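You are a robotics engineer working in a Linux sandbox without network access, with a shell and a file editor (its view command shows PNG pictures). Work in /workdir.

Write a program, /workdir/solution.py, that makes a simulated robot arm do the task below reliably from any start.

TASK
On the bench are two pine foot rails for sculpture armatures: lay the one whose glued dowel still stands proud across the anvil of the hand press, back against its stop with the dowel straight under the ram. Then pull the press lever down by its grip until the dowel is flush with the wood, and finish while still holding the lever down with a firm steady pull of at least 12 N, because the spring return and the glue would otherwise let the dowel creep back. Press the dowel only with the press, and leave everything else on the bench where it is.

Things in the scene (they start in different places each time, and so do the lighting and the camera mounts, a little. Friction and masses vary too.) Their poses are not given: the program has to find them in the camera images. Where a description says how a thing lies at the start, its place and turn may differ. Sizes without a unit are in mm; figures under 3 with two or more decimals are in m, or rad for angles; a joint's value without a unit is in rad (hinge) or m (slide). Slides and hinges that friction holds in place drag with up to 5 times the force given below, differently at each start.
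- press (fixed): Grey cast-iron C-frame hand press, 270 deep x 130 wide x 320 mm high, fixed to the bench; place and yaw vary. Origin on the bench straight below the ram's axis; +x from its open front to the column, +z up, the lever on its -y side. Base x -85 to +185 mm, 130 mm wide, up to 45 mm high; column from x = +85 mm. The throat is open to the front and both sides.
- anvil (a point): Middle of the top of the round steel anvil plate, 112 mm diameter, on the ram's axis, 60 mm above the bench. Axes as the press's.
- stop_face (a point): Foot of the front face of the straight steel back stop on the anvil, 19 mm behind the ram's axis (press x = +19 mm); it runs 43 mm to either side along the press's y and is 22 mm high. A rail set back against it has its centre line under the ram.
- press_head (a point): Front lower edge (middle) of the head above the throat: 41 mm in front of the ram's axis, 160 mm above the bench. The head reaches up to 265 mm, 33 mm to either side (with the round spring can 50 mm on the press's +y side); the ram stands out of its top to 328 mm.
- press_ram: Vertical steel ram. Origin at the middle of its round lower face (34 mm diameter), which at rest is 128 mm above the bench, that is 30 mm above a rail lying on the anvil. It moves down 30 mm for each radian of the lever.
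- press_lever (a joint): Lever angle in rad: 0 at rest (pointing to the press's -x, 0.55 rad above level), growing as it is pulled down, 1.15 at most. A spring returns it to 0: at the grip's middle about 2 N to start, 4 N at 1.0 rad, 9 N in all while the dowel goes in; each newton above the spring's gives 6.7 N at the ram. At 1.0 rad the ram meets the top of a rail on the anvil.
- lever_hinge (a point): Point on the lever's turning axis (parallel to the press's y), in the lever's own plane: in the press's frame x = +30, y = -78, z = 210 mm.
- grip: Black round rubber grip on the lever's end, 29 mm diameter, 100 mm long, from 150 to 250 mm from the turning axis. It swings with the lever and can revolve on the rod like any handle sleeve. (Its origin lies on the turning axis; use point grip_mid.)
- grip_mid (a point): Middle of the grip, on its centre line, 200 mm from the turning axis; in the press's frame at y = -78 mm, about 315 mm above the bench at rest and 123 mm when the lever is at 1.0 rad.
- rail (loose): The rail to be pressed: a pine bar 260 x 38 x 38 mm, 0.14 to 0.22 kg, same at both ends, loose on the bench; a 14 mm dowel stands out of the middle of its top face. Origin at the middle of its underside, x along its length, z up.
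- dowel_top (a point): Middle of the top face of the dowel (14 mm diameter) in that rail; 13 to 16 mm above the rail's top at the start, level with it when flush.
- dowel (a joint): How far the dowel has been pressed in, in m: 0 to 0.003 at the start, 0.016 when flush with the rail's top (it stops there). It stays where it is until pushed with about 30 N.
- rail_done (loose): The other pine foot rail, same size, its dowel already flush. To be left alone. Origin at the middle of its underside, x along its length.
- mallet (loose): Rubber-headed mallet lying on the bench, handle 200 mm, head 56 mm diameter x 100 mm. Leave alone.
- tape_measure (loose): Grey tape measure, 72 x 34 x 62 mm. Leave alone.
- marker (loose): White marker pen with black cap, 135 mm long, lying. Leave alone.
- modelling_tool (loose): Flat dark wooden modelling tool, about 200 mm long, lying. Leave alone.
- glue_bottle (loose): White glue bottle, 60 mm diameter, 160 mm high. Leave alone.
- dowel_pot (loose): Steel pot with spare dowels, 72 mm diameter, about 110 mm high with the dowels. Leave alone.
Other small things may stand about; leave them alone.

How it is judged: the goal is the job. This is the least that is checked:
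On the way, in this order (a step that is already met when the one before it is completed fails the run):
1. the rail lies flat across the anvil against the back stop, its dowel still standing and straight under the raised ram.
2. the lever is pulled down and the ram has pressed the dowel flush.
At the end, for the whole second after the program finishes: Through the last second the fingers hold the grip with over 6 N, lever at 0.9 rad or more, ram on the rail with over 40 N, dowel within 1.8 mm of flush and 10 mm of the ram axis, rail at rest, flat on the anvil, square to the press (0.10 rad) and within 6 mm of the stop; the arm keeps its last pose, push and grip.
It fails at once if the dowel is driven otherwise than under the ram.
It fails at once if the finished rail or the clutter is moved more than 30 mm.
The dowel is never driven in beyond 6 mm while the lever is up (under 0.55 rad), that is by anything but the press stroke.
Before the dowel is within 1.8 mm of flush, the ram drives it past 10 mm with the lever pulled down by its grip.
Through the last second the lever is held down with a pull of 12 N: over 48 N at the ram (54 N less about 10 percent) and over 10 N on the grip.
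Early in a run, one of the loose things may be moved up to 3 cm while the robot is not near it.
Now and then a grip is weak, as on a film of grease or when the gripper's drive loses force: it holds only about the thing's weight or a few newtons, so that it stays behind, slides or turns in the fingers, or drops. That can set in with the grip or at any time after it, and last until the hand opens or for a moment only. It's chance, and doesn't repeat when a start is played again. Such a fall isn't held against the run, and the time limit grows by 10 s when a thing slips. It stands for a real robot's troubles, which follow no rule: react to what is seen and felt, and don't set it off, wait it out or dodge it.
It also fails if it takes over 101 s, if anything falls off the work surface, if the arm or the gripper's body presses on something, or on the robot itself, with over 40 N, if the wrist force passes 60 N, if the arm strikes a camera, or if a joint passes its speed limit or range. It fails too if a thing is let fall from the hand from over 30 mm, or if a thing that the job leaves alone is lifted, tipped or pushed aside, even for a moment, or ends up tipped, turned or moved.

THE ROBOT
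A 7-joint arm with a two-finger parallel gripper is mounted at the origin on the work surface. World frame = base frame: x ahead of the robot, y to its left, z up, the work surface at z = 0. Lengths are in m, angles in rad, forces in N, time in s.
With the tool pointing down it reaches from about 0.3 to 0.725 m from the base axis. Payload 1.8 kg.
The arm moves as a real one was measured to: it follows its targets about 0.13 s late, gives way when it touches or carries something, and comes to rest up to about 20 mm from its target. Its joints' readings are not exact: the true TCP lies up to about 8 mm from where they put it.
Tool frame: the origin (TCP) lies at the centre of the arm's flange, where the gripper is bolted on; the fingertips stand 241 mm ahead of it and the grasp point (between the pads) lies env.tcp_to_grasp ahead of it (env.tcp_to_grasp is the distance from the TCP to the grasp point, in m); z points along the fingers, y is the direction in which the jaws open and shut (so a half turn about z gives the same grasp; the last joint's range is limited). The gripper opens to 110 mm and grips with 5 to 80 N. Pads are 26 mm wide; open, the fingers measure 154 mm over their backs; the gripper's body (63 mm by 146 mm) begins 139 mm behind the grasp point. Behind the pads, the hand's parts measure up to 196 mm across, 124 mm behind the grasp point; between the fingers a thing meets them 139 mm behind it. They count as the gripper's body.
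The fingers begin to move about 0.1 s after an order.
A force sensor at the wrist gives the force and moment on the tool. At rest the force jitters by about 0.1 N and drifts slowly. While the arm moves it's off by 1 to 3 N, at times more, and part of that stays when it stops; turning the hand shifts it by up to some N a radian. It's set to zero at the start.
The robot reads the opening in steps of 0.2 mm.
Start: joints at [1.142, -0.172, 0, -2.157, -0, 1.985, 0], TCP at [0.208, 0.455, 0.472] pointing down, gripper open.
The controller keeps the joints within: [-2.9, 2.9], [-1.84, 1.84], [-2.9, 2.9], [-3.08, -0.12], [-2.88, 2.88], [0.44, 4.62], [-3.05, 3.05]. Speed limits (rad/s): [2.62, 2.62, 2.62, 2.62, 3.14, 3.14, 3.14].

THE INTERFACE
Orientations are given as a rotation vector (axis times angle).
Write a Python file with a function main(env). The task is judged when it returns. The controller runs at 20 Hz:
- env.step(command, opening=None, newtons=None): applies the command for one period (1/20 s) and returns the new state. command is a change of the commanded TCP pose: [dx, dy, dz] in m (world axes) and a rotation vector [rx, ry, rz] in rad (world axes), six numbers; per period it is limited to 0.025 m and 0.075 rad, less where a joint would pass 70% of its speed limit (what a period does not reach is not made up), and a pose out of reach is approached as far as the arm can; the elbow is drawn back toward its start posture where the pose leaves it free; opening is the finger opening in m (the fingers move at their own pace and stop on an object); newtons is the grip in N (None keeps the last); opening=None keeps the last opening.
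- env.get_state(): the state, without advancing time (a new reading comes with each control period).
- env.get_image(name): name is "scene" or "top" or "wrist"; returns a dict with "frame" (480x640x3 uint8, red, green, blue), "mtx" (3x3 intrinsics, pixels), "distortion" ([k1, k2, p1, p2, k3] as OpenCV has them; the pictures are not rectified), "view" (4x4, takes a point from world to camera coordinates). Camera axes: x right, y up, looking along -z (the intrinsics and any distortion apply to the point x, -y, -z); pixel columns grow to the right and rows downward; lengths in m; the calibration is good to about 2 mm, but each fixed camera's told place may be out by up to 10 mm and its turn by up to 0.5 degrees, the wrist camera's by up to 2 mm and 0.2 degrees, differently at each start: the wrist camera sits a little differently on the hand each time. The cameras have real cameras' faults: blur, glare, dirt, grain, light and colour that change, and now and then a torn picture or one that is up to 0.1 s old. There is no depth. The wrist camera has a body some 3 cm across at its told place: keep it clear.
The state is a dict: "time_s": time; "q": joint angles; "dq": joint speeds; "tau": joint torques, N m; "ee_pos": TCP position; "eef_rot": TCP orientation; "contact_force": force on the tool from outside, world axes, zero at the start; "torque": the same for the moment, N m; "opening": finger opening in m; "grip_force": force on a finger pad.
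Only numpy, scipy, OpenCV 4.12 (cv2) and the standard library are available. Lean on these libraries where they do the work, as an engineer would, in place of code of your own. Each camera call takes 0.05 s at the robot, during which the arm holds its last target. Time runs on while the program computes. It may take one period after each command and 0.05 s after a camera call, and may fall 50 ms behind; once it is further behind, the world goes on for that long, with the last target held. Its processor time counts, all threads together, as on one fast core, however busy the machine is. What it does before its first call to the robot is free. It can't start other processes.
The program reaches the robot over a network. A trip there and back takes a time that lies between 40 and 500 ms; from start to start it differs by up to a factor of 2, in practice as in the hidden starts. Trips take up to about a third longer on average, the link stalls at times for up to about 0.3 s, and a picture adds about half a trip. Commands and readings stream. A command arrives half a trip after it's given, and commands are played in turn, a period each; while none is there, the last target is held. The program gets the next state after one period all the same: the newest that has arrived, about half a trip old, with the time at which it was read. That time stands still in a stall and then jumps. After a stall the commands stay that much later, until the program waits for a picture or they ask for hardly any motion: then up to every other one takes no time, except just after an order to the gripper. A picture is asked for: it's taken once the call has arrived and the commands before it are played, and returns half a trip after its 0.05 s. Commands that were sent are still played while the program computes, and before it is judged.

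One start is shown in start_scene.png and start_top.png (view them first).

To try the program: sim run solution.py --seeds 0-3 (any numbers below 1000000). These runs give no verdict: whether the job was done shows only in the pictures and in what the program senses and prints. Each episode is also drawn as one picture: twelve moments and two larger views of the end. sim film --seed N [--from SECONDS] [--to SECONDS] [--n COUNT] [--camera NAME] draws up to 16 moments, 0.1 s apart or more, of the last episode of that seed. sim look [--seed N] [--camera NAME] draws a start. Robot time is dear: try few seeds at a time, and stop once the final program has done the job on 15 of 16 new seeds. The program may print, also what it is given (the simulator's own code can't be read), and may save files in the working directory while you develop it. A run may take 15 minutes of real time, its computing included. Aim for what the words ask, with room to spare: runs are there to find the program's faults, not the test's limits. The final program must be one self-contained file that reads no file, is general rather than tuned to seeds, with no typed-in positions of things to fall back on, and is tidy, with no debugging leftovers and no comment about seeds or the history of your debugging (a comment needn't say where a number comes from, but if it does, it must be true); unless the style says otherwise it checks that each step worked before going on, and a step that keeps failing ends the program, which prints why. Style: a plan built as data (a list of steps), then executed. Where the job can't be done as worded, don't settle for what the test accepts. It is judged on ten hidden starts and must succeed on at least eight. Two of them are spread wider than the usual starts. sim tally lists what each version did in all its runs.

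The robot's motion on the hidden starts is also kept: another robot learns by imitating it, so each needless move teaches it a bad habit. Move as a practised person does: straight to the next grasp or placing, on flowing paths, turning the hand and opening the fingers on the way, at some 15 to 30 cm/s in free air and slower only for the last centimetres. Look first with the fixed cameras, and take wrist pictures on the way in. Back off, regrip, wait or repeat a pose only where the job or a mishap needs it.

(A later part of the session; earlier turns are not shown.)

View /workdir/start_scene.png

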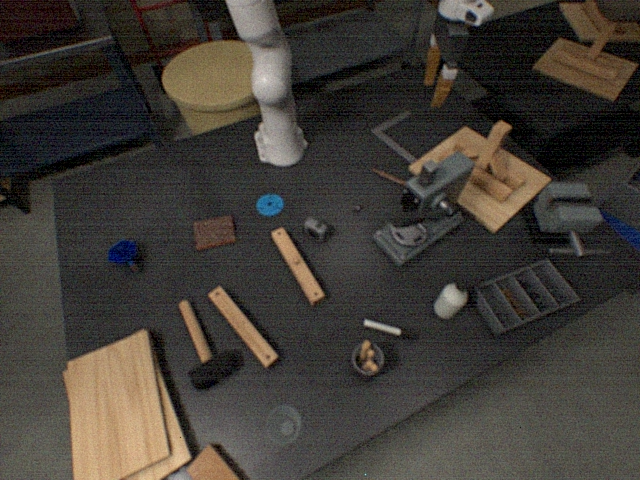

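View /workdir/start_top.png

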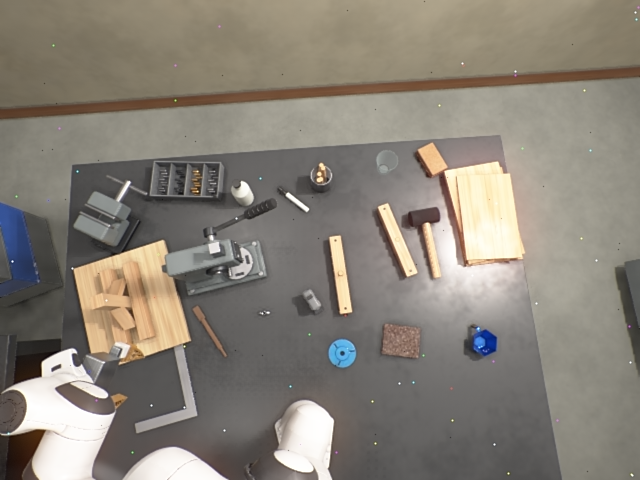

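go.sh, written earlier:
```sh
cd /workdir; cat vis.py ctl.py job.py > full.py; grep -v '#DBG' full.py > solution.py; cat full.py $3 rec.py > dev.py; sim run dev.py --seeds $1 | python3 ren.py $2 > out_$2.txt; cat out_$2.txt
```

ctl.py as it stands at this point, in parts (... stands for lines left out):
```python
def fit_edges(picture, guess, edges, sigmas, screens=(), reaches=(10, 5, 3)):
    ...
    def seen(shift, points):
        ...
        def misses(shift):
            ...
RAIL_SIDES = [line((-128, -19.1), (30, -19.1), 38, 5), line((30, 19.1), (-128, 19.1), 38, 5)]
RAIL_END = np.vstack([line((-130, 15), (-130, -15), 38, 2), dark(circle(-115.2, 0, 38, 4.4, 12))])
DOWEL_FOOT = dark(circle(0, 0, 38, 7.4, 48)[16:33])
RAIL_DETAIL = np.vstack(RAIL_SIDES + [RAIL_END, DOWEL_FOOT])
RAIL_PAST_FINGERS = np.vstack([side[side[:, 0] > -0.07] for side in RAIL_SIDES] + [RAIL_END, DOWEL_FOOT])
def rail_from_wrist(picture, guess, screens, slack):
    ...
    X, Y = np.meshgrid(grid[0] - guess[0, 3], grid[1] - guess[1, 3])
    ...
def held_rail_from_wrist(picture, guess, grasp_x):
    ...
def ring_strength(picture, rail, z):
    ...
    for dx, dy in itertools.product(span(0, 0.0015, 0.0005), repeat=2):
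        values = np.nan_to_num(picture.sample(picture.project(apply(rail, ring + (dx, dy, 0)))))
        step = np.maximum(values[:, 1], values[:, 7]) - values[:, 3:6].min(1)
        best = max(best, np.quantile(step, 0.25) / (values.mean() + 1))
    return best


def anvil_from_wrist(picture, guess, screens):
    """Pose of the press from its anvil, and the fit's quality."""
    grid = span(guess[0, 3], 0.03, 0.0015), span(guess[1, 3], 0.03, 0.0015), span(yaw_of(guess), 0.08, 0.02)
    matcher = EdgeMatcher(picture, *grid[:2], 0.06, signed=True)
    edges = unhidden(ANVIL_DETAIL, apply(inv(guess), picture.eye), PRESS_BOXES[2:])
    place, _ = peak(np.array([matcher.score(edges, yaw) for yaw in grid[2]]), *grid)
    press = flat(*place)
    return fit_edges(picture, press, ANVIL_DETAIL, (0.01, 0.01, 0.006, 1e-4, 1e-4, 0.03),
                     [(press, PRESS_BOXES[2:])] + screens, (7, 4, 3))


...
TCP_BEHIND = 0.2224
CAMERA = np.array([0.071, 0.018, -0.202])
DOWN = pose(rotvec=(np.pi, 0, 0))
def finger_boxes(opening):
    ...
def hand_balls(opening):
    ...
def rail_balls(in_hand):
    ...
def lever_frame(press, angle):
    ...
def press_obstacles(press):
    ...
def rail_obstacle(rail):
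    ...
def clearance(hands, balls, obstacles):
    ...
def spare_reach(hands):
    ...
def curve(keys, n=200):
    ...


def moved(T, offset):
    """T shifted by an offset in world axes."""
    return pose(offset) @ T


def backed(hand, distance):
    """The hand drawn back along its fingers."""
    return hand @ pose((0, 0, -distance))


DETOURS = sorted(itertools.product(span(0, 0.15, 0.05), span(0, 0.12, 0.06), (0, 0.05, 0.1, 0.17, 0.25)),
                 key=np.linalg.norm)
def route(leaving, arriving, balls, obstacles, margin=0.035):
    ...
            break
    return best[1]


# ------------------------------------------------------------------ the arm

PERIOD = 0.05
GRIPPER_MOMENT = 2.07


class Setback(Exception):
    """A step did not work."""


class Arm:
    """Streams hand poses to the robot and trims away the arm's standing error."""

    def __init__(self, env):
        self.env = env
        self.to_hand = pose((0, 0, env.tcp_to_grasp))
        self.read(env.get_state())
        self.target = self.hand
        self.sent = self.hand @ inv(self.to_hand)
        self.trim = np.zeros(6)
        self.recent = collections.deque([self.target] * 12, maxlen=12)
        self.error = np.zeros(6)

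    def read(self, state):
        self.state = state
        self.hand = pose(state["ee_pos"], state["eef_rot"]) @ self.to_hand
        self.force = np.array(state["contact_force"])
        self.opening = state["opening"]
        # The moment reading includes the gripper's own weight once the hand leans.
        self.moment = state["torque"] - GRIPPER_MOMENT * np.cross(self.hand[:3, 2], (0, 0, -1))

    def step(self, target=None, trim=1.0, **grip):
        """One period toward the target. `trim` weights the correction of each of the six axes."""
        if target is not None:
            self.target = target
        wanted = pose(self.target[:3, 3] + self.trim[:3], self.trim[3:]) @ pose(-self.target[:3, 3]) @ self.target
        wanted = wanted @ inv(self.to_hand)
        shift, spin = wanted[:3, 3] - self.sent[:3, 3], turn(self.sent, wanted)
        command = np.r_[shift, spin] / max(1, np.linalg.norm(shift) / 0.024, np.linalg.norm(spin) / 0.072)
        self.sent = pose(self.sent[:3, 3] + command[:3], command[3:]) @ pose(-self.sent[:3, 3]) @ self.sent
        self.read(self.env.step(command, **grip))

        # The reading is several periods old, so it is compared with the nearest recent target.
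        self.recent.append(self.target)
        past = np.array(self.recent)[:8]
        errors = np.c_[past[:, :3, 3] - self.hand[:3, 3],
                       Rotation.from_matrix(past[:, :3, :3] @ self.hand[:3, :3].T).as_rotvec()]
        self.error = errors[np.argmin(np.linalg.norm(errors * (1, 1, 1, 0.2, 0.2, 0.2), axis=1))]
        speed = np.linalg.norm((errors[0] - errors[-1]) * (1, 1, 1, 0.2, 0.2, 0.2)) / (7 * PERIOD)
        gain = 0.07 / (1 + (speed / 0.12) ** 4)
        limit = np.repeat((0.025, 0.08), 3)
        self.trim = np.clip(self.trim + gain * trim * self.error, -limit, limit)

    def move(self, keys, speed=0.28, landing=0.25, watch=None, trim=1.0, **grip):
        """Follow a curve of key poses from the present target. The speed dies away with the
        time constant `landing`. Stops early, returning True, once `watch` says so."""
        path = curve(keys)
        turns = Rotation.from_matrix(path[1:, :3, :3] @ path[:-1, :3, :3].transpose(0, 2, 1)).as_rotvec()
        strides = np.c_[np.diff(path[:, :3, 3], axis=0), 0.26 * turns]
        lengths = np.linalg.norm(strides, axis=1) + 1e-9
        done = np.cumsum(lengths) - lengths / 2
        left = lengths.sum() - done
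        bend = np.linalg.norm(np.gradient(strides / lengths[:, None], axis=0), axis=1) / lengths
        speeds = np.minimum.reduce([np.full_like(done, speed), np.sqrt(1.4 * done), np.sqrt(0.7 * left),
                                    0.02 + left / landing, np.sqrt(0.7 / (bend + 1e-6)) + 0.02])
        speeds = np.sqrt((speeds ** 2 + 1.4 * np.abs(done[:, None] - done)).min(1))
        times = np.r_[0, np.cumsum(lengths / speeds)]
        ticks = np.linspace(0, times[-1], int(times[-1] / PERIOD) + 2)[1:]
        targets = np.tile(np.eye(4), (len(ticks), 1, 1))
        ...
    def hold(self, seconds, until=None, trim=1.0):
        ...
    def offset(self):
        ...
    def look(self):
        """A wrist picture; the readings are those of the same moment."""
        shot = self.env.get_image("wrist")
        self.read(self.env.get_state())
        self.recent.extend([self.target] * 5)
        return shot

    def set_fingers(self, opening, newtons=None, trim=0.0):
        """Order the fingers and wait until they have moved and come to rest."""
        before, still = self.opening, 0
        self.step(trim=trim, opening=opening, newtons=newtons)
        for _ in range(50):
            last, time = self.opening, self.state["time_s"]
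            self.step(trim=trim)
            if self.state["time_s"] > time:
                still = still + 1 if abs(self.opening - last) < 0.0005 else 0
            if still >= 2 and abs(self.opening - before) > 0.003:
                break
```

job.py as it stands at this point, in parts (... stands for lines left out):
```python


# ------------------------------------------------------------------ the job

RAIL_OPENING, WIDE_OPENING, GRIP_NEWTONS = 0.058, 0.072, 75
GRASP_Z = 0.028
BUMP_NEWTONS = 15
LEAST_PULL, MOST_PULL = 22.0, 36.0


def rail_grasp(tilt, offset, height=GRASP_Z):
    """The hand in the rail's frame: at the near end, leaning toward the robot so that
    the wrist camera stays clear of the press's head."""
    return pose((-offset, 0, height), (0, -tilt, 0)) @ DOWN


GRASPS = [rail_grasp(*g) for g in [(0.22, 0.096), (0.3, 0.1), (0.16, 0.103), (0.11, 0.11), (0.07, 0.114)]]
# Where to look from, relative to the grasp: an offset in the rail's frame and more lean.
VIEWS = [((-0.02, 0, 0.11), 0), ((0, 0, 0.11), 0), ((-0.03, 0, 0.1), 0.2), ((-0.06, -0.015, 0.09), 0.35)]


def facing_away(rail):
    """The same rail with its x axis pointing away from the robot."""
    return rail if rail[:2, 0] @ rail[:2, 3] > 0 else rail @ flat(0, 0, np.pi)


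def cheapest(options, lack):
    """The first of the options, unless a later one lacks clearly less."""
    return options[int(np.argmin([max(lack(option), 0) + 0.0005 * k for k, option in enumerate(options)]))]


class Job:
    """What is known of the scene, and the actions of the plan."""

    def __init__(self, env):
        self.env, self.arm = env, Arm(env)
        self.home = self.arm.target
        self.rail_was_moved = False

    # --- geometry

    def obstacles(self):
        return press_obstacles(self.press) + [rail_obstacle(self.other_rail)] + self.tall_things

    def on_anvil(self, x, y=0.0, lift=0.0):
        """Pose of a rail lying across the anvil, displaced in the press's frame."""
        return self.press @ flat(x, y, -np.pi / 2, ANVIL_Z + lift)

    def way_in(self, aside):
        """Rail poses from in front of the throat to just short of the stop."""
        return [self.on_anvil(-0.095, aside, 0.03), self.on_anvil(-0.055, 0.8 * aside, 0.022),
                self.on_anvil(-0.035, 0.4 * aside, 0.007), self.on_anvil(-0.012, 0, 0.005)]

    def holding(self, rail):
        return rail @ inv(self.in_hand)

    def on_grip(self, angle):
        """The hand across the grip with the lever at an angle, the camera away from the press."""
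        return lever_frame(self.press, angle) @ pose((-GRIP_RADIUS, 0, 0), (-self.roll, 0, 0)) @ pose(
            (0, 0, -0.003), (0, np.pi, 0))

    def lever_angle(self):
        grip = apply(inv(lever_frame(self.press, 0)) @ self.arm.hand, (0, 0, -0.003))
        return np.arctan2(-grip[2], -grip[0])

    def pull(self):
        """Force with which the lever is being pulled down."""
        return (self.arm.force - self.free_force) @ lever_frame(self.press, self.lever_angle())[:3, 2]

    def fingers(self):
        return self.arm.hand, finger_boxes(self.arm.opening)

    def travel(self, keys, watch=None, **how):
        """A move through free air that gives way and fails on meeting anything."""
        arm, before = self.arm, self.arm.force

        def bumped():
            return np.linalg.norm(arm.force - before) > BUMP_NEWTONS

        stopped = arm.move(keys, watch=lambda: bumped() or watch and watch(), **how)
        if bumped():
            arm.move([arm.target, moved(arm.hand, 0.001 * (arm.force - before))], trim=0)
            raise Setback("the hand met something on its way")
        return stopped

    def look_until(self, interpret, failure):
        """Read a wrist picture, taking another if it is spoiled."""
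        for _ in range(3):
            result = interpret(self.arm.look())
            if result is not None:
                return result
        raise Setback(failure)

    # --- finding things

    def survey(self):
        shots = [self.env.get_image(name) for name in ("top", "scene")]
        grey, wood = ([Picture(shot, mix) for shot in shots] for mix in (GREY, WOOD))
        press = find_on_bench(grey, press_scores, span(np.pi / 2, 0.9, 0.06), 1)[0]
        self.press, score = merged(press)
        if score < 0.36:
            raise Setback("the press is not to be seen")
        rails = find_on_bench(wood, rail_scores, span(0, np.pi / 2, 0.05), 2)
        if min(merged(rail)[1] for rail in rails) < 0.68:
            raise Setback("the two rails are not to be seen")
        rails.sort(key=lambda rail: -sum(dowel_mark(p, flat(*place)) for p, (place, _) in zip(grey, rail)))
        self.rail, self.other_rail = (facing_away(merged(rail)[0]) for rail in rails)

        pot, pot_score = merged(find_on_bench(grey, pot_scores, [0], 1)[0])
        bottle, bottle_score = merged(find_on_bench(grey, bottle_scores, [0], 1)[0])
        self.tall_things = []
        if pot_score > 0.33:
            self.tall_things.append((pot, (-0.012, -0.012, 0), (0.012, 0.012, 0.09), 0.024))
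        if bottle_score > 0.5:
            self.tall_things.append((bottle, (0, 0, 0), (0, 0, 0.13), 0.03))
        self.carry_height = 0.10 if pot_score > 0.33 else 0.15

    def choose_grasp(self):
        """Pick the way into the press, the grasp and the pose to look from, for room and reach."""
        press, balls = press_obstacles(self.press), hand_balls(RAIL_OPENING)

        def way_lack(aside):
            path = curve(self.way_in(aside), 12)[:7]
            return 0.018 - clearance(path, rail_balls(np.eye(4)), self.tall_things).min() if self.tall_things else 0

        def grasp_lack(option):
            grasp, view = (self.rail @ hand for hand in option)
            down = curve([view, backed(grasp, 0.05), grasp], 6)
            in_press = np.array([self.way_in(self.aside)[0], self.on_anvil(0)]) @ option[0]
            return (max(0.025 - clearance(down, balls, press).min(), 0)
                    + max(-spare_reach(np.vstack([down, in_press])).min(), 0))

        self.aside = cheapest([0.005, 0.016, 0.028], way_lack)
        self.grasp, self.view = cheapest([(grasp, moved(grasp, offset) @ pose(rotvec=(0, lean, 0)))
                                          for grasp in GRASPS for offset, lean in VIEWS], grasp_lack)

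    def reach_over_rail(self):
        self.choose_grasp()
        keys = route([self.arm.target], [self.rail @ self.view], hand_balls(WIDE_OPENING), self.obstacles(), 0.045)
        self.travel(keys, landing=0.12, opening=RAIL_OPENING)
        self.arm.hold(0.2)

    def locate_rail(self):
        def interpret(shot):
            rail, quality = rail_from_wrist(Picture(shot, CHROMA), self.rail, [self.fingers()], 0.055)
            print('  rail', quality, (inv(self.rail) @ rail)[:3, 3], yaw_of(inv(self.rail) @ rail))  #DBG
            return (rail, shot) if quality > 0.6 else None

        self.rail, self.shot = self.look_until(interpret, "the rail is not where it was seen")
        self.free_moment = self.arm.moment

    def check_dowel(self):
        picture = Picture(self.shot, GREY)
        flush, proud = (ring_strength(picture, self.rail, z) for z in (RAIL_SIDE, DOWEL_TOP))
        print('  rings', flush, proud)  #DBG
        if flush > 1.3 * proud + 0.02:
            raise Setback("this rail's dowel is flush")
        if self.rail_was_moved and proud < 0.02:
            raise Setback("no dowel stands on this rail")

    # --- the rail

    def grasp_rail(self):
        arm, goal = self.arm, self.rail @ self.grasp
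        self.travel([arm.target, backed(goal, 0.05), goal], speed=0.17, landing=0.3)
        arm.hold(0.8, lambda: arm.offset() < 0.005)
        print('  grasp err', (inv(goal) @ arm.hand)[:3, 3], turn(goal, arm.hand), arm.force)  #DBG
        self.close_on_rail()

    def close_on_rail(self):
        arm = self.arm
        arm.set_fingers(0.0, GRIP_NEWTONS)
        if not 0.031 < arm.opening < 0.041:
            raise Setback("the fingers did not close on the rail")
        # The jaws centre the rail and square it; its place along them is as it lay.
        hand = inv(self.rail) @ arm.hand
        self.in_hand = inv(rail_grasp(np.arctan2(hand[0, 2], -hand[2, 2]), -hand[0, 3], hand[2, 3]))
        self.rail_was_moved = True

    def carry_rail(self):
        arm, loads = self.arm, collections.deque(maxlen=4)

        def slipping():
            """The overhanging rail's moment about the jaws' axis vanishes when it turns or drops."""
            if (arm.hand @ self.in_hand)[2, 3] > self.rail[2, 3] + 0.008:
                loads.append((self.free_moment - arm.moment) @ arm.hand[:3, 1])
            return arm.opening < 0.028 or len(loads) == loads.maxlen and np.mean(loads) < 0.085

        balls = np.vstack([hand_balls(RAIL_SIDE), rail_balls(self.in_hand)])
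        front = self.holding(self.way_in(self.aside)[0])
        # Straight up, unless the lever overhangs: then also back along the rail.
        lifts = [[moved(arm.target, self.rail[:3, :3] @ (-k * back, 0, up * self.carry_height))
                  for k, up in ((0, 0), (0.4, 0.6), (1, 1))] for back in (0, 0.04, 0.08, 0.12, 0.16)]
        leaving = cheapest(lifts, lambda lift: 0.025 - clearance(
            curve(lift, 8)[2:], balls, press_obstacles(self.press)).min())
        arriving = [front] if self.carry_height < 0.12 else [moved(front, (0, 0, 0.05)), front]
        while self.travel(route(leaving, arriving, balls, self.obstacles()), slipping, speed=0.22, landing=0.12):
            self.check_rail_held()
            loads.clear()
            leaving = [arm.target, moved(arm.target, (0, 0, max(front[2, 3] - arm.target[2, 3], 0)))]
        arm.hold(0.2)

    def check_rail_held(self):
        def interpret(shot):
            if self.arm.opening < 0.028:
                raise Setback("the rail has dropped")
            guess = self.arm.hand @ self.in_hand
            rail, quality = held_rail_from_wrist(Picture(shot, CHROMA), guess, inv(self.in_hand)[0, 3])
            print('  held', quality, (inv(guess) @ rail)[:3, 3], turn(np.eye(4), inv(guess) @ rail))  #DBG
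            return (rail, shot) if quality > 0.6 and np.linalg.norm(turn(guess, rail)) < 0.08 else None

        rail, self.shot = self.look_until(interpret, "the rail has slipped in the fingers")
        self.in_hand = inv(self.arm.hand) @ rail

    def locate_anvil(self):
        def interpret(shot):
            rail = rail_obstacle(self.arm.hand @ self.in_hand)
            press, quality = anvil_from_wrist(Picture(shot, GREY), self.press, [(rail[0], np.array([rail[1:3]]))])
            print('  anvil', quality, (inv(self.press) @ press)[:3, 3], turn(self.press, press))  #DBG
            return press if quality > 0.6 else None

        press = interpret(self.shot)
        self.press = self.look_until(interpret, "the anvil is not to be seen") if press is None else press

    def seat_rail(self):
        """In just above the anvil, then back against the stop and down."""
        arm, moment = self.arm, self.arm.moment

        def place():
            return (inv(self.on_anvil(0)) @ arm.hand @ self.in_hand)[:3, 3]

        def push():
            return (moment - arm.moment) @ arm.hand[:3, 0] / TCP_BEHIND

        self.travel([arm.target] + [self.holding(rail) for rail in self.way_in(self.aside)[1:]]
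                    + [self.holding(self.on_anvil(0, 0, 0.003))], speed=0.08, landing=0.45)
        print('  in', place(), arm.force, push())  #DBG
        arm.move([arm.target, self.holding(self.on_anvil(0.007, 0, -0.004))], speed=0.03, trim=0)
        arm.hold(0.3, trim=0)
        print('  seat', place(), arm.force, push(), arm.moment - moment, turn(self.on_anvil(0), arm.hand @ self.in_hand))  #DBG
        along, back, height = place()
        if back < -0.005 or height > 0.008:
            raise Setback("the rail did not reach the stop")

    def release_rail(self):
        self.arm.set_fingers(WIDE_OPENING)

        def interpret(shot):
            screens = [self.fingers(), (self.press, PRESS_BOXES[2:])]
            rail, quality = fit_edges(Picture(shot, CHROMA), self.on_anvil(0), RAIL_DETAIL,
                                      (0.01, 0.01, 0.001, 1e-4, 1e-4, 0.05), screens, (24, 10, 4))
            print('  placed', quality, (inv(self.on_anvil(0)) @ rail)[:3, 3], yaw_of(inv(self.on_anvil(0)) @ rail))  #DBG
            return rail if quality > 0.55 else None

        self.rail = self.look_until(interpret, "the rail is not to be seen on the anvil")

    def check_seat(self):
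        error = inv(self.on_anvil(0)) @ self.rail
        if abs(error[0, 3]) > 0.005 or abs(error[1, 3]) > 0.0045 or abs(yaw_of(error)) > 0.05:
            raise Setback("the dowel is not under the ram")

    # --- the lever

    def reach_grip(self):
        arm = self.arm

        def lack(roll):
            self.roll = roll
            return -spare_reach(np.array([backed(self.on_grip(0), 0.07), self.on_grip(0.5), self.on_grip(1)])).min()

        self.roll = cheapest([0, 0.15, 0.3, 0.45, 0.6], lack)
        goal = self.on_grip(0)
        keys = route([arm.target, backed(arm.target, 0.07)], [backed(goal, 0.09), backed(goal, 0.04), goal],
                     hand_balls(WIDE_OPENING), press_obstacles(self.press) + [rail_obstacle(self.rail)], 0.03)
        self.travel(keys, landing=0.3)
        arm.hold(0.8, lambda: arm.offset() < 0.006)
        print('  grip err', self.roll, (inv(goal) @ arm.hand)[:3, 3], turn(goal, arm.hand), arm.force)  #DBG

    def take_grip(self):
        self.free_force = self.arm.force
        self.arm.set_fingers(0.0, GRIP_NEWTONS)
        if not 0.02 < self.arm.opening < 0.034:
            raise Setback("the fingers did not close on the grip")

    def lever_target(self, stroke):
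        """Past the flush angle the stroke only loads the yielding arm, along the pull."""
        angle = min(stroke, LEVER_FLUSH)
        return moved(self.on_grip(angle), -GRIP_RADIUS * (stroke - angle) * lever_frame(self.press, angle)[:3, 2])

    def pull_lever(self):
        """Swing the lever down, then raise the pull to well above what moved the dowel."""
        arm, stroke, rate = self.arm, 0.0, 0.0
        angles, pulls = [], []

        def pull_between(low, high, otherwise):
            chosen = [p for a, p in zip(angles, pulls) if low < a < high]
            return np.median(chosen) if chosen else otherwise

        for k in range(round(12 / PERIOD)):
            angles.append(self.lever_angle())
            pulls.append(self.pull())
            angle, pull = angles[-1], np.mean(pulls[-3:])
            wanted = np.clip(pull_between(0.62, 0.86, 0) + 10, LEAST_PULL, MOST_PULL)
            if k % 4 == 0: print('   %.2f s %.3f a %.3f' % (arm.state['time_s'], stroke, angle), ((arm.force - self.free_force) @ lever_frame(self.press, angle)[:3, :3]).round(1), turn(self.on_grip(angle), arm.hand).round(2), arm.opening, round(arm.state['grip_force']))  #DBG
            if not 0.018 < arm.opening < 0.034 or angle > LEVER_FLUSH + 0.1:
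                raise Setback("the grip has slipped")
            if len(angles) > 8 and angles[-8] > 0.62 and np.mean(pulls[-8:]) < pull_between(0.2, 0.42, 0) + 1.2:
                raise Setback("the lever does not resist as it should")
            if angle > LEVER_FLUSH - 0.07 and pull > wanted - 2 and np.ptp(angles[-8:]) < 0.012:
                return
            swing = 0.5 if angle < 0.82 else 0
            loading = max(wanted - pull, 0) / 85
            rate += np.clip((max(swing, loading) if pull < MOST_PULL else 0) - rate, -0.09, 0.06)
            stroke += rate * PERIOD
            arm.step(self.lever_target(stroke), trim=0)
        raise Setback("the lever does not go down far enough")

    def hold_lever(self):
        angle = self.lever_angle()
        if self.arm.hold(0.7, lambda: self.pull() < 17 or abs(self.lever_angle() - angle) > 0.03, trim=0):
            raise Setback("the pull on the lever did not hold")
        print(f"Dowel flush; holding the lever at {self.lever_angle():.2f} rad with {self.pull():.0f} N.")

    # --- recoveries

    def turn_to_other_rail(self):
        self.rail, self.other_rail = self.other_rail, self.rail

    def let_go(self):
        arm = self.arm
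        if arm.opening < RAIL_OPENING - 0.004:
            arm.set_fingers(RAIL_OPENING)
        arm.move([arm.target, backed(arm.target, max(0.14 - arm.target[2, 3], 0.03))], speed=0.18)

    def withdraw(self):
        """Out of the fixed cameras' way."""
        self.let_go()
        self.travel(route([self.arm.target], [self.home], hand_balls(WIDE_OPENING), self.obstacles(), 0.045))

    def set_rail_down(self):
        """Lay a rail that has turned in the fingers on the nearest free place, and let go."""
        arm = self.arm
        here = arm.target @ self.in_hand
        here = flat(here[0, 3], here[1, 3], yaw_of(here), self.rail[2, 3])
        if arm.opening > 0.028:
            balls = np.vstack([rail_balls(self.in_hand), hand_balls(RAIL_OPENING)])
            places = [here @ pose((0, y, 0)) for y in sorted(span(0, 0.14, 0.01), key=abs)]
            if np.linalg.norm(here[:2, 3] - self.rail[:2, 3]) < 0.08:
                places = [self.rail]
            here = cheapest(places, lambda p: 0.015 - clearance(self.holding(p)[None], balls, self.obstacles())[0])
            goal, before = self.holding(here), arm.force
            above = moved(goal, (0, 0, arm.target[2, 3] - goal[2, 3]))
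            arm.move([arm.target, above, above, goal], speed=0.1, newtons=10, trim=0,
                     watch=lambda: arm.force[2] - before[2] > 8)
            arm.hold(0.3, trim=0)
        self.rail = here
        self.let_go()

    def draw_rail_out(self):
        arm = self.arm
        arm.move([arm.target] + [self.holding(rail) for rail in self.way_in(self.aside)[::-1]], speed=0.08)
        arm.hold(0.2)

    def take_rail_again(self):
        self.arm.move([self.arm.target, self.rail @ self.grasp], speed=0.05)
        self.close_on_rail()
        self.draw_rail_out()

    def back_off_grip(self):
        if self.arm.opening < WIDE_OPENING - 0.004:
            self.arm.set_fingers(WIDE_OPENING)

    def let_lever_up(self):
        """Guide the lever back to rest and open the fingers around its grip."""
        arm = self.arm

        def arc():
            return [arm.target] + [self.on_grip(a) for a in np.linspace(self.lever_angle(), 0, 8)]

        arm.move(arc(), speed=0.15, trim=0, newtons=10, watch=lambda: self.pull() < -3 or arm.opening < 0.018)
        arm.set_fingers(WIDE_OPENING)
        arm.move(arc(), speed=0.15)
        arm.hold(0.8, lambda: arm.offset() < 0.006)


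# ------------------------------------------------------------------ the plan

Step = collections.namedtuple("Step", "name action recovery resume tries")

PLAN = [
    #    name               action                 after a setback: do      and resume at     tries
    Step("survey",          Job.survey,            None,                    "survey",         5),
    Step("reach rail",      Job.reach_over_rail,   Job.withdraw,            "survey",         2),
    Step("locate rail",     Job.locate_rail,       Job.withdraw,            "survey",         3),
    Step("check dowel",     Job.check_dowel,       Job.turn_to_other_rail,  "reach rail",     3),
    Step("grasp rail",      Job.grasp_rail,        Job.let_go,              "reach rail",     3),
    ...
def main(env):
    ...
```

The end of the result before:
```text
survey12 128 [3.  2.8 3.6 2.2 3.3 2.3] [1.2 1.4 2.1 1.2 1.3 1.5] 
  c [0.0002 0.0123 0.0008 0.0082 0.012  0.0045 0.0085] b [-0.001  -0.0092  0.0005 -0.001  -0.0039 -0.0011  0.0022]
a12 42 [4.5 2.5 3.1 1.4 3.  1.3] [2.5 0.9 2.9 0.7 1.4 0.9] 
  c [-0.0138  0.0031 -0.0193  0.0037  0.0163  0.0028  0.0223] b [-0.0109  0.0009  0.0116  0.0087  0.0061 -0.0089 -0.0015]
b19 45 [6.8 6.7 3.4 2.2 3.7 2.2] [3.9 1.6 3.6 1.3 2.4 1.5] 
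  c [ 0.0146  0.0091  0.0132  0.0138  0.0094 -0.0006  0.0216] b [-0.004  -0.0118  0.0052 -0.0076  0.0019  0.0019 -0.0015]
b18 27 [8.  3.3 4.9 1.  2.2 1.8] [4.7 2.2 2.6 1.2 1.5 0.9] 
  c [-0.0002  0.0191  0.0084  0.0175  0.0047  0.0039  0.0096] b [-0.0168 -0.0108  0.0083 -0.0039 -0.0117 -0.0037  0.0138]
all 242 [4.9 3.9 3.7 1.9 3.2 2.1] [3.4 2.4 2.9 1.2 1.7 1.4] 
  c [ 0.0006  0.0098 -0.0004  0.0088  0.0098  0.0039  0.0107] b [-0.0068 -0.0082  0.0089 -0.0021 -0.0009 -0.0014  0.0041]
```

```bash
cd /workdir; sim tally | tail -3; python3 - <<'E'
c=open('ctl.py').read()
a=c.index("class Arm:"); b=c.index("    def move(")
c=c[:a]+'''class Arm:
    """Streams hand poses to the robot and trims away the arm's standing error."""
    MEMORY = 15                                   # periods by which a reading may trail its command
    SCALE = np.array([1, 1, 1, 0.2, 0.2, 0.2])    # weighs turns against shifts
    TRIM_LIMIT = np.repeat((0.025, 0.08), 3)

    def __init__(self, env):
        self.env = env
        self.to_hand = pose((0, 0, env.tcp_to_grasp))
        self.read(env.get_state())
        self.target = self.hand
        self.sent = self.hand @ inv(self.to_hand)
        self.recent = collections.deque([self.target] * self.MEMORY, maxlen=self.MEMORY)
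        self.slow_trim, self.quick_trim = np.zeros(6), np.zeros(6)

    def read(self, state):
        self.state = state
        self.hand = pose(state["ee_pos"], state["eef_rot"]) @ self.to_hand
        self.force = np.array(state["contact_force"])
        self.opening = state["opening"]
        # The moment reading includes the gripper's own weight once the hand leans.
        self.moment = state["torque"] - GRIPPER_MOMENT * np.cross(self.hand[:3, 2], (0, 0, -1))

    def step(self, target=None, trim=True, **grip):
        """One period toward the target. In contact the trim must be left as it is."""
        if target is not None:
            self.target = target
        wanted = nudged(self.target, self.slow_trim + self.quick_trim) @ inv(self.to_hand)
        shift, spin = wanted[:3, 3] - self.sent[:3, 3], turn(self.sent, wanted)
        command = np.r_[shift, spin] / max(1, np.linalg.norm(shift) / 0.024, np.linalg.norm(spin) / 0.072)
        self.sent = nudged(self.sent, command)
        self.read(self.env.step(command, **grip))
        self.recent.append(self.target)
        if trim:
            self.update_trim()

    def update_trim(self):
        """PI correction. The reading's age is unknown, so it is compared with the nearest
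        point of the recent path, and only while that path is slow and straight."""
        past = np.array(self.recent)[:-4]
        errors = self.SCALE * np.c_[past[:, :3, 3] - self.hand[:3, 3],
                                    Rotation.from_matrix(past[:, :3, :3] @ self.hand[:3, :3].T).as_rotvec()]
        chord = errors[-1] - errors[0]
        bow = np.linalg.norm(np.outer((errors - errors[0]) @ chord / (chord @ chord + 1e-12), chord)
                             - (errors - errors[0]), axis=1).max()
        speed = np.linalg.norm(chord) / (len(past) * PERIOD)
        errors = interp1d(np.arange(len(past)), errors, axis=0)(np.linspace(0, len(past) - 1, 80))
        error = errors[np.argmin(np.linalg.norm(errors, axis=1))] / self.SCALE
        error /= (1 + (speed / 0.17) ** 6) * (1 + (bow / 0.005) ** 2)
        self.slow_trim = np.clip(self.slow_trim + 0.065 * error, -self.TRIM_LIMIT, self.TRIM_LIMIT)
        self.quick_trim += 0.25 * (np.clip(0.5 * error, -self.TRIM_LIMIT, self.TRIM_LIMIT) - self.quick_trim)

'''+c[b:]
c=c.replace("trim=1.0","trim=True")
c=c[:c.index("    def set_fingers")]+'''    def close_fingers(self):
        self.step(trim=False, opening=0.0, newtons=GRIP_NEWTONS)
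        self.hold(1.5, lambda: self.state["grip_force"] > 0.7 * GRIP_NEWTONS, trim=False)

    def open_fingers(self, opening):
        """The pause covers the fingers' travel; later commands are played after it."""
        self.step(trim=False, opening=opening)
        self.hold(0.3, trim=False)
'''
c=c.replace("self.recent.extend([self.target] * 5)","self.recent.extend([self.target] * self.MEMORY)")
c=c.replace("GRIPPER_MOMENT = 2.07\n","GRIPPER_MOMENT = 2.07\nGRIP_NEWTONS = 75\n")
c=c.replace('''def backed(''','''def nudged(T, change):
    """T shifted and turned about its own origin by six numbers in world axes."""
    return pose(T[:3, 3] + change[:3], change[3:]) @ moved(T, -T[:3, 3])


def backed(''')
c=c.replace('''def anvil_from_wrist''','''def clutter_at(picture, rail):
    """How strong the edges are in the place that a rail's near end and the fingers would take."""
    ground = np.nan_to_num(picture.plane(rail, span(-0.11, 0.035, 0.003), span(0, 0.045, 0.003), 0.02))
    return np.quantile(np.hypot(*np.gradient(cv2.GaussianBlur(ground, (0, 0), 1))), 0.95) / (ground.mean() + 1)


def anvil_from_wrist''')
open('ctl.py','w').write(c)

j=open('job.py').read()
j=j.replace("trim=0","trim=False")
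j=j.replace("RAIL_OPENING, WIDE_OPENING, GRIP_NEWTONS = 0.058, 0.072, 75","RAIL_OPENING, WIDE_OPENING = 0.058, 0.072")
a=j.index("GRASPS = ["); b=j.index("def facing_away")
j=j[:a]+'''# In order of preference: grasps that suit the press, grasps that reach in under
# the lever, and poses from which the wrist camera sees the dowel and the near end.
GRASPS = [rail_grasp(*g) for g in [(0.22, 0.096), (0.16, 0.103), (0.3, 0.1), (0.11, 0.11), (0.07, 0.114)]]
LOW_GRASPS = [rail_grasp(*g) for g in [(0.45, 0.108), (0.6, 0.108)]]
VIEWS = [rail_grasp(*v) for v in [(0.22, 0.135, 0.185), (0.12, 0.115, 0.185), (0.22, 0.12, 0.14), (0.05, 0.1, 0.19),
                                  (0.4, 0.135, 0.135), (0.55, 0.15, 0.12), (0.7, 0.16, 0.115)]]


'''+j[b:]
j=j.replace("self.rail_was_moved = False","self.rail_was_moved = self.dowel_was_pressed = False")
j=j.replace('''        self.rail, self.other_rail = (facing_away(merged(rail)[0]) for rail in rails)
''','''        self.rail, self.other_rail = (facing_away(merged(rail)[0]) for rail in rails)
        self.overview = grey[0]
''')
j=j.replace('''        self.carry_height = 0.10 if pot_score > 0.33 else 0.15
''','''        self.carry_height = 0.10 if pot_score > 0.33 else 0.15

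        def lack(aside):
            path = curve(self.way_in(aside), 12)[:7]
            return 0.018 - clearance(path, rail_balls(np.eye(4)), self.tall_things).min()

        self.aside = cheapest([0.005, 0.016, 0.028], lack) if self.tall_things else 0.016
''')
a=j.index("    def choose_grasp"); b=j.index("    def locate_rail")
j=j[:a]+'''    def reach_over_rail(self):
        view = self.rail @ cheapest(VIEWS, lambda view: self.lack_of_room([self.rail @ view], 0.035))
        keys = route([self.arm.target], [view], hand_balls(WIDE_OPENING), self.obstacles(), 0.045)
        self.travel(keys, landing=0.12, opening=RAIL_OPENING)
        self.arm.hold(0.2)

'''+j[b:]
j=j.replace('''    def fingers(self):''','''    def lack_of_room(self, hands, margin):
        """By how much the hand poses are too near the press or out of reach."""
        hands = np.array(hands)
        room = clearance(hands, hand_balls(RAIL_OPENING), press_obstacles(self.press)).min()
        return max(margin - room, 0) + max(-spare_reach(hands).min(), 0)

    def fingers(self):''')
a=j.index("    def grasp_rail"); b=j.index("        if not 0.031")
j=j[:a]+'''    def choose_grasp(self):
        def lack(grasp):
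            in_press = np.array([self.way_in(self.aside)[0], self.on_anvil(0)]) @ grasp
            return (self.lack_of_room([backed(self.rail @ grasp, 0.04), self.rail @ grasp], 0.025)
                    + 2 * max(-spare_reach(in_press).min(), 0))

        self.grasp = cheapest(GRASPS, lack)
        hands = np.array([backed(self.rail @ self.grasp, 0.04), self.rail @ self.grasp])
        room = clearance(hands, hand_balls(RAIL_OPENING), press_obstacles(self.press)).min()
        print('  grasp', [i for i, g in enumerate(GRASPS) if g is self.grasp], room, self.aside)  #DBG
        if room < 0.008:
            raise Setback("the rail lies too far in under the lever")

    def grasp_rail(self):
        arm, goal = self.arm, self.rail @ self.grasp
        self.travel(route([arm.target], [backed(goal, 0.07), goal], hand_balls(RAIL_OPENING),
                          press_obstacles(self.press), 0.015), speed=0.17, landing=0.35)
        arm.hold(0.7, lambda: arm.offset() < 0.006)
        print('  grasp err', (inv(goal) @ arm.hand)[:3, 3], turn(goal, arm.hand), arm.force)  #DBG
        if arm.offset() > 0.015:
            raise Setback("the fingers did not get down beside the rail")
        self.close_on_rail()

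    def close_on_rail(self):
        arm = self.arm
        arm.close_fingers()
'''+j[b:]
a=j.index("        arm.move([arm.target, self.holding(self.on_anvil(0.007"); b=j.index("        def interpret(shot):\n            screens")
j=j[:a]+'''        for depth in (0.005, 0.01, 0.016):
            arm.move([arm.target, self.holding(self.on_anvil(depth, 0, -0.004))], speed=0.03, trim=False)
            if arm.hold(0.5, lambda: push() > 1.5, trim=False):
                break
        print('  seat', depth, place(), arm.force, push(), arm.moment - moment, turn(self.on_anvil(0), arm.hand @ self.in_hand))  #DBG
        _, back, height = place()
        if push() < 1.0 or abs(back) > 0.007 or height > 0.008:
            raise Setback("the rail did not come to rest against the stop")
        self.press = self.press @ pose((back, 0, 0))

    def release_rail(self):
        self.arm.open_fingers(WIDE_OPENING)

'''+j[b:]
j=j.replace("abs(error[1, 3]) > 0.0045","abs(error[1, 3]) > 0.004")
j=j.replace("self.arm.set_fingers(0.0, GRIP_NEWTONS)","self.arm.close_fingers()")
j=j.replace("set_fingers(","open_fingers(")
j=j.replace("arm.hold(0.8, lambda: arm.offset() < 0.006)\n        print","arm.hold(0.7, lambda: arm.offset() < 0.008)\n        print")
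a=j.index("    def pull_lever"); b=j.index("    def hold_lever")
j=j[:a]+'''    def pull_lever(self):
        """Swing the lever down, then raise the pull to well above what moved the dowel."""
        arm, rate, strokes, angles, pulls = self.arm, 0.0, [0.0] * Arm.MEMORY, [], []
        first_stroke, self.dowel_was_pressed = not self.dowel_was_pressed, True

        def pull_between(low, high):
            return np.median([p for a, p in zip(angles, pulls) if low < a < high] or 0)

        for _ in range(round(10 / PERIOD)):
            angles.append(self.lever_angle())
            pulls.append(self.pull())
            stroke, angle, pull = strokes[-1], angles[-1], np.mean(pulls[-3:])
            wanted = np.clip(pull_between(0.64, 0.92) + 10, LEAST_PULL, MOST_PULL)
            if len(angles) % 6 == 0 and angle > 0.25: print('   %.2f s %.3f a %.3f' % (arm.state['time_s'], stroke, angle), ((arm.force - self.free_force) @ lever_frame(self.press, angle)[:3, :3]).round(1), turn(self.on_grip(angle), arm.hand).round(2), arm.opening, round(arm.state['grip_force']))  #DBG
            if not 0.018 < arm.opening < 0.034 or angle > LEVER_FLUSH + 0.1:
                raise Setback("the grip has slipped")
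            if first_stroke and min(angles[-8:]) > 0.62 and np.mean(pulls[-8:]) < pull_between(0.2, 0.42) + 1.0:
                raise Setback("the dowel's resistance is not felt, so the grip has slipped")
            if angle > LEVER_FLUSH - 0.07 and pull > wanted - 2 and np.ptp(angles[-8:]) < 0.012:
                return
            # Head for the stroke that should give nearly the wanted pull; the rest goes by
            # feel, allowing for the commands whose effect has not been read yet.
            swing = (LEVER_FLUSH + wanted / ARM_STIFFNESS - stroke) / 0.3
            loading = ((wanted - pull) / ARM_STIFFNESS - (stroke - strokes[-12])) / 0.3
            rate = min(np.clip(max(swing, loading), 0, 0.6), rate + 0.07) if pull < MOST_PULL else 0
            strokes.append(stroke + rate * PERIOD)
            arm.step(self.lever_target(strokes[-1]), trim=False)
        raise Setback("the lever does not go down far enough")

'''+j[b:]
j=j.replace("LEAST_PULL, MOST_PULL = 22.0, 36.0\n","LEAST_PULL, MOST_PULL = 22.0, 38.0\nARM_STIFFNESS = 125.0     # N at the grip for each radian by which the target leads the lever\n")
j=j.replace('''    def let_go(self):''','''    def fetch_rail_from_under_lever(self):
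        """With the hand held low, move the rail to a free place where it can be grasped properly."""
        arm, balls = self.arm, np.vstack([hand_balls(RAIL_OPENING), rail_balls(inv(GRASPS[0]))])

        def lack(rail):
            crowding = 0.015 - clearance(np.array([rail @ GRASPS[0]]), balls, self.obstacles())[0]
            return (self.lack_of_room([rail @ VIEWS[2], rail @ GRASPS[0]], 0.03) + 3 * max(crowding, 0)
                    + 0.3 * max(clutter_at(self.overview, rail) - 0.05, 0))

        place = cheapest([self.rail @ pose((-back, side, 0)) for back in (0.09, 0.12, 0.15)
                          for side in (0, -0.03, 0.03)], lack)
        print('  fetch', (inv(self.rail) @ place)[:3, 3], lack(place), clutter_at(self.overview, place))  #DBG
        self.grasp = cheapest(LOW_GRASPS, lambda grasp: self.lack_of_room([self.rail @ grasp], 0.035))
        self.grasp_rail()
        goal = moved(self.holding(place), (0, 0, -0.002))
        self.travel([arm.target, moved(arm.target, (0, 0, 0.025)), moved(goal, (0, 0, 0.025)), goal], speed=0.12)
        arm.hold(0.3)
        self.rail = place
        self.let_go()

    def let_go(self):''')
j=j.replace('''    Step("grasp rail", ''','''    Step("choose grasp",    Job.choose_grasp,      Job.fetch_rail_from_under_lever, "reach rail", 3),
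    Step("grasp rail", ''')
open('job.py','w').write(j)
E
bash go.sh 18 c; bash go.sh 13 c; bash go.sh 2 c
```

```text
version 4, dev.py: 1 runs, on seeds 12; peak wrist force 33 N, highest fall 0 mm, largest shift of a thing to be left alone 0 mm
version 5, dev.py: 2 runs, on seeds 18-19; peak wrist force 37 N, highest fall 0 mm, largest shift of a thing to be left alone 6 mm
The program as it stands hasn't run.
seed 18: ran (9.12 s, 0.53 s of it while the program computed)
  peaks (forces smoothed over 0.04 s; joint_speed as a share of its limit): {'wrist_N': 2.15, 'joint_speed': 0.72}
  printed:
    0.0 survey
    0.0 reach rail
    5.1 locate rail
      rail 0.9537037037037037 [-0.0023  0.0225  0.0045] 0.000554330321971772
    5.6 check dowel
      rings 0.047457866 0.17035645
    5.6 choose grasp
      grasp [1] -0.02505305910168014 0.005
    Setback at 'choose grasp': the rail lies too far in under the lever.
      fetch [-0.09  0.   -0.  ] 0.0 0.009145254
      grasp err [ 0.0049  0.0015 -0.0148] [-0.01   -0.0066  0.0004] [1.7977 0.1611 0.1805]
    Giving up: no recovery from 'choose grasp', the fingers did not get down beside the rail.
seed 18 drawn, picture: /workdir/pics/film_53_18.png
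1 run
seed 13: ran (29.84 s, 0.63 s of it while the program computed)
  peaks (forces smoothed over 0.04 s; joint_speed as a share of its limit): {'wrist_N': 21.93, 'joint_speed': 0.47}
  printed:
    0.0 survey
    0.0 reach rail
    4.9 locate rail
      rail 1.0 [-0.0042 -0.032   0.0068] -0.012058003397286214
    5.4 check dowel
      rings 0.021116104 0.10272793
    5.4 choose grasp
      grasp [0] 0.2970774795048423 0.005
    5.4 grasp rail
      grasp err [-0.0003  0.0007 -0.0054] [-0.0032  0.0099  0.0015] [0.5536 0.8385 0.3196]
    8.1 carry rail
    11.2 check hold
      held 0.9871794871794872 [-0.0026 -0.0012  0.0001] [ 0.     -0.018   0.0165]
    11.7 locate anvil
      anvil 0.9934640522875817 [-0.0002 -0.0016  0.0009] [-0.     -0.     -0.0043]
    11.7 seat rail
      in [ 0.0007 -0.0206  0.0066] [ 0.3726  0.1874 -0.2193] 1.9505669602178581
      seat 0.005 [ 0.0015 -0.0124  0.0065] [ 0.2312 -0.4339 -0.1228] 1.9618884632363471 [-0.4186 -0.2417 -0.3229] [ 0.0034  0.001  -0.0107]
    Setback at 'seat rail': the rail did not come to rest against the stop.
    15.4 check hold
      held 0.9876543209876543 [ 0.0052 -0.0001 -0.0079] [ 0.     0.007 -0.004]
    16.0 locate anvil
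      anvil 0.9085365853658537 [-0.0005  0.0003 -0.0003] [-0.     -0.     -0.0017]
    16.0 seat rail
      in [-0.005  -0.0177  0.0034] [ 0.6173  1.4123 -1.4883] -0.1208586694396707
      seat 0.005 [-0.0029 -0.0026  0.0001] [ 0.561  -0.3142 -0.6193] 2.976657431294931 [-0.6193 -0.0036 -0.2985] [-0.0024  0.0058 -0.0029]
    18.3 release rail
      placed 1.0 [-0.0048  0.0005  0.0006] -0.006768461872028949
    19.1 check seat
    19.1 reach grip
      grip err 0.15 [-0.0008 -0.0086  0.0017] [-0.0157  0.0068 -0.0043] [ 2.8805  1.5356 -0.9926]
    23.1 take grip
    23.9 pull lever
       25.37 s 0.756 a 0.381 [-1.7  2.2  3. ] [-0.01 -0.01 -0.01] 0.02538 75
       25.65 s 0.936 a 0.549 [-3.9  2.6  6.5] [ 0.   -0.01 -0.  ] 0.02538 75
       25.97 s 1.089 a 0.683 [-1.3 -1.2  6.9] [ 0.06 -0.04  0.  ] 0.02538 75
       26.26 s 1.147 a 0.838 [-1.8 -2.3  7.1] [ 0.08 -0.05 -0.  ] 0.02538 75
       26.53 s 1.168 a 0.985 [-1.1  0.5 11.1] [ 0.01 -0.04 -0.01] 0.02538 75
       26.88 s 1.193 a 1.016 [-2.   2.6 15.2] [-0.02 -0.03 -0.02] 0.02538 75
       27.17 s 1.206 a 1.018 [-1.6  4.3 18.7] [-0.02 -0.03 -0.02] 0.02538 75
    27.4 hold lever
    Dowel flush; holding the lever at 1.02 rad with 23 N.
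seed 13 drawn, picture: /workdir/pics/film_54_13.png
1 run
seed 2: ran (24.65 s, 0.8 s of it while the program computed)
  peaks (forces smoothed over 0.04 s; joint_speed as a share of its limit): {'wrist_N': 21.78, 'joint_speed': 0.39}
  printed:
    0.0 survey
    0.0 reach rail
    5.0 locate rail
      rail 0.9528301886792453 [0.0129 0.0063 0.0063] -0.00996565268367263
    5.5 check dowel
      rings 0.008589977 0.016776117
    5.5 choose grasp
      grasp [0] 0.08489973115566282 0.005
    5.5 grasp rail
      grasp err [-0.0001 -0.0027 -0.0043] [-0.0012  0.0069  0.0041] [-0.7069 -0.3021 -0.1121]
    8.0 carry rail
    10.1 check hold
      held 1.0 [ 0.0005  0.001  -0.006 ] [0.     0.0071 0.0173]
    10.5 locate anvil
      anvil 0.9019607843137255 [-0.0024 -0.0025 -0.0024] [0.     0.     0.0006]
    10.5 seat rail
      in [-0.004  -0.0217  0.0067] [-0.3711 -0.9629 -0.5885] 0.3099435002802482
      seat 0.01 [ 0.0043 -0.0052  0.0068] [-2.4222 -1.1408  5.0604] 1.5322369172119676 [-0.3048  0.2272 -0.0135] [-0.007  -0.0134  0.0013]
    13.4 release rail
      placed 0.9850746268656716 [0.0037 0.0039 0.003 ] 0.0052129688506126785
    14.1 check seat
    14.1 reach grip
      grip err 0 [-0.0054 -0.0006 -0.0053] [ 0.0271  0.0103 -0.0077] [-1.5152  0.0634 -0.1452]
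    17.9 take grip
    18.6 pull lever
       19.71 s 0.576 a 0.266 [2.3 2.7 3.3] [-0.01  0.01 -0.01] 0.02538 75
       20.01 s 0.756 a 0.418 [1.7 0.  2.4] [ 0.01 -0.02  0.  ] 0.02538 75
       20.26 s 0.936 a 0.558 [3.8 0.1 5.6] [ 0.02 -0.03  0.  ] 0.02538 75
       20.62 s 1.089 a 0.740 [ 3.5 -0.9  6.1] [ 0.05 -0.04 -0.  ] 0.02538 75
       20.89 s 1.147 a 0.919 [ 2.9 -1.2  7.6] [ 0.01 -0.04 -0.01] 0.02538 75
       21.21 s 1.167 a 1.000 [ 4.4  3.  14.8] [-0.04 -0.02 -0.01] 0.02538 75
       21.51 s 1.186 a 1.000 [ 2.9  3.2 14.3] [-0.04 -0.02 -0.01] 0.02538 75
       21.74 s 1.208 a 1.001 [ 2.9  3.6 15.6] [-0.04 -0.02 -0.01] 0.02538 75
       22.11 s 1.216 a 1.004 [ 3.4  4.6 19.1] [-0.04 -0.02 -0.01] 0.02538 75
    22.3 hold lever
    Dowel flush; holding the lever at 1.01 rad with 21 N.
seed 2 drawn, picture: /workdir/pics/film_55_2.png
1 run
```

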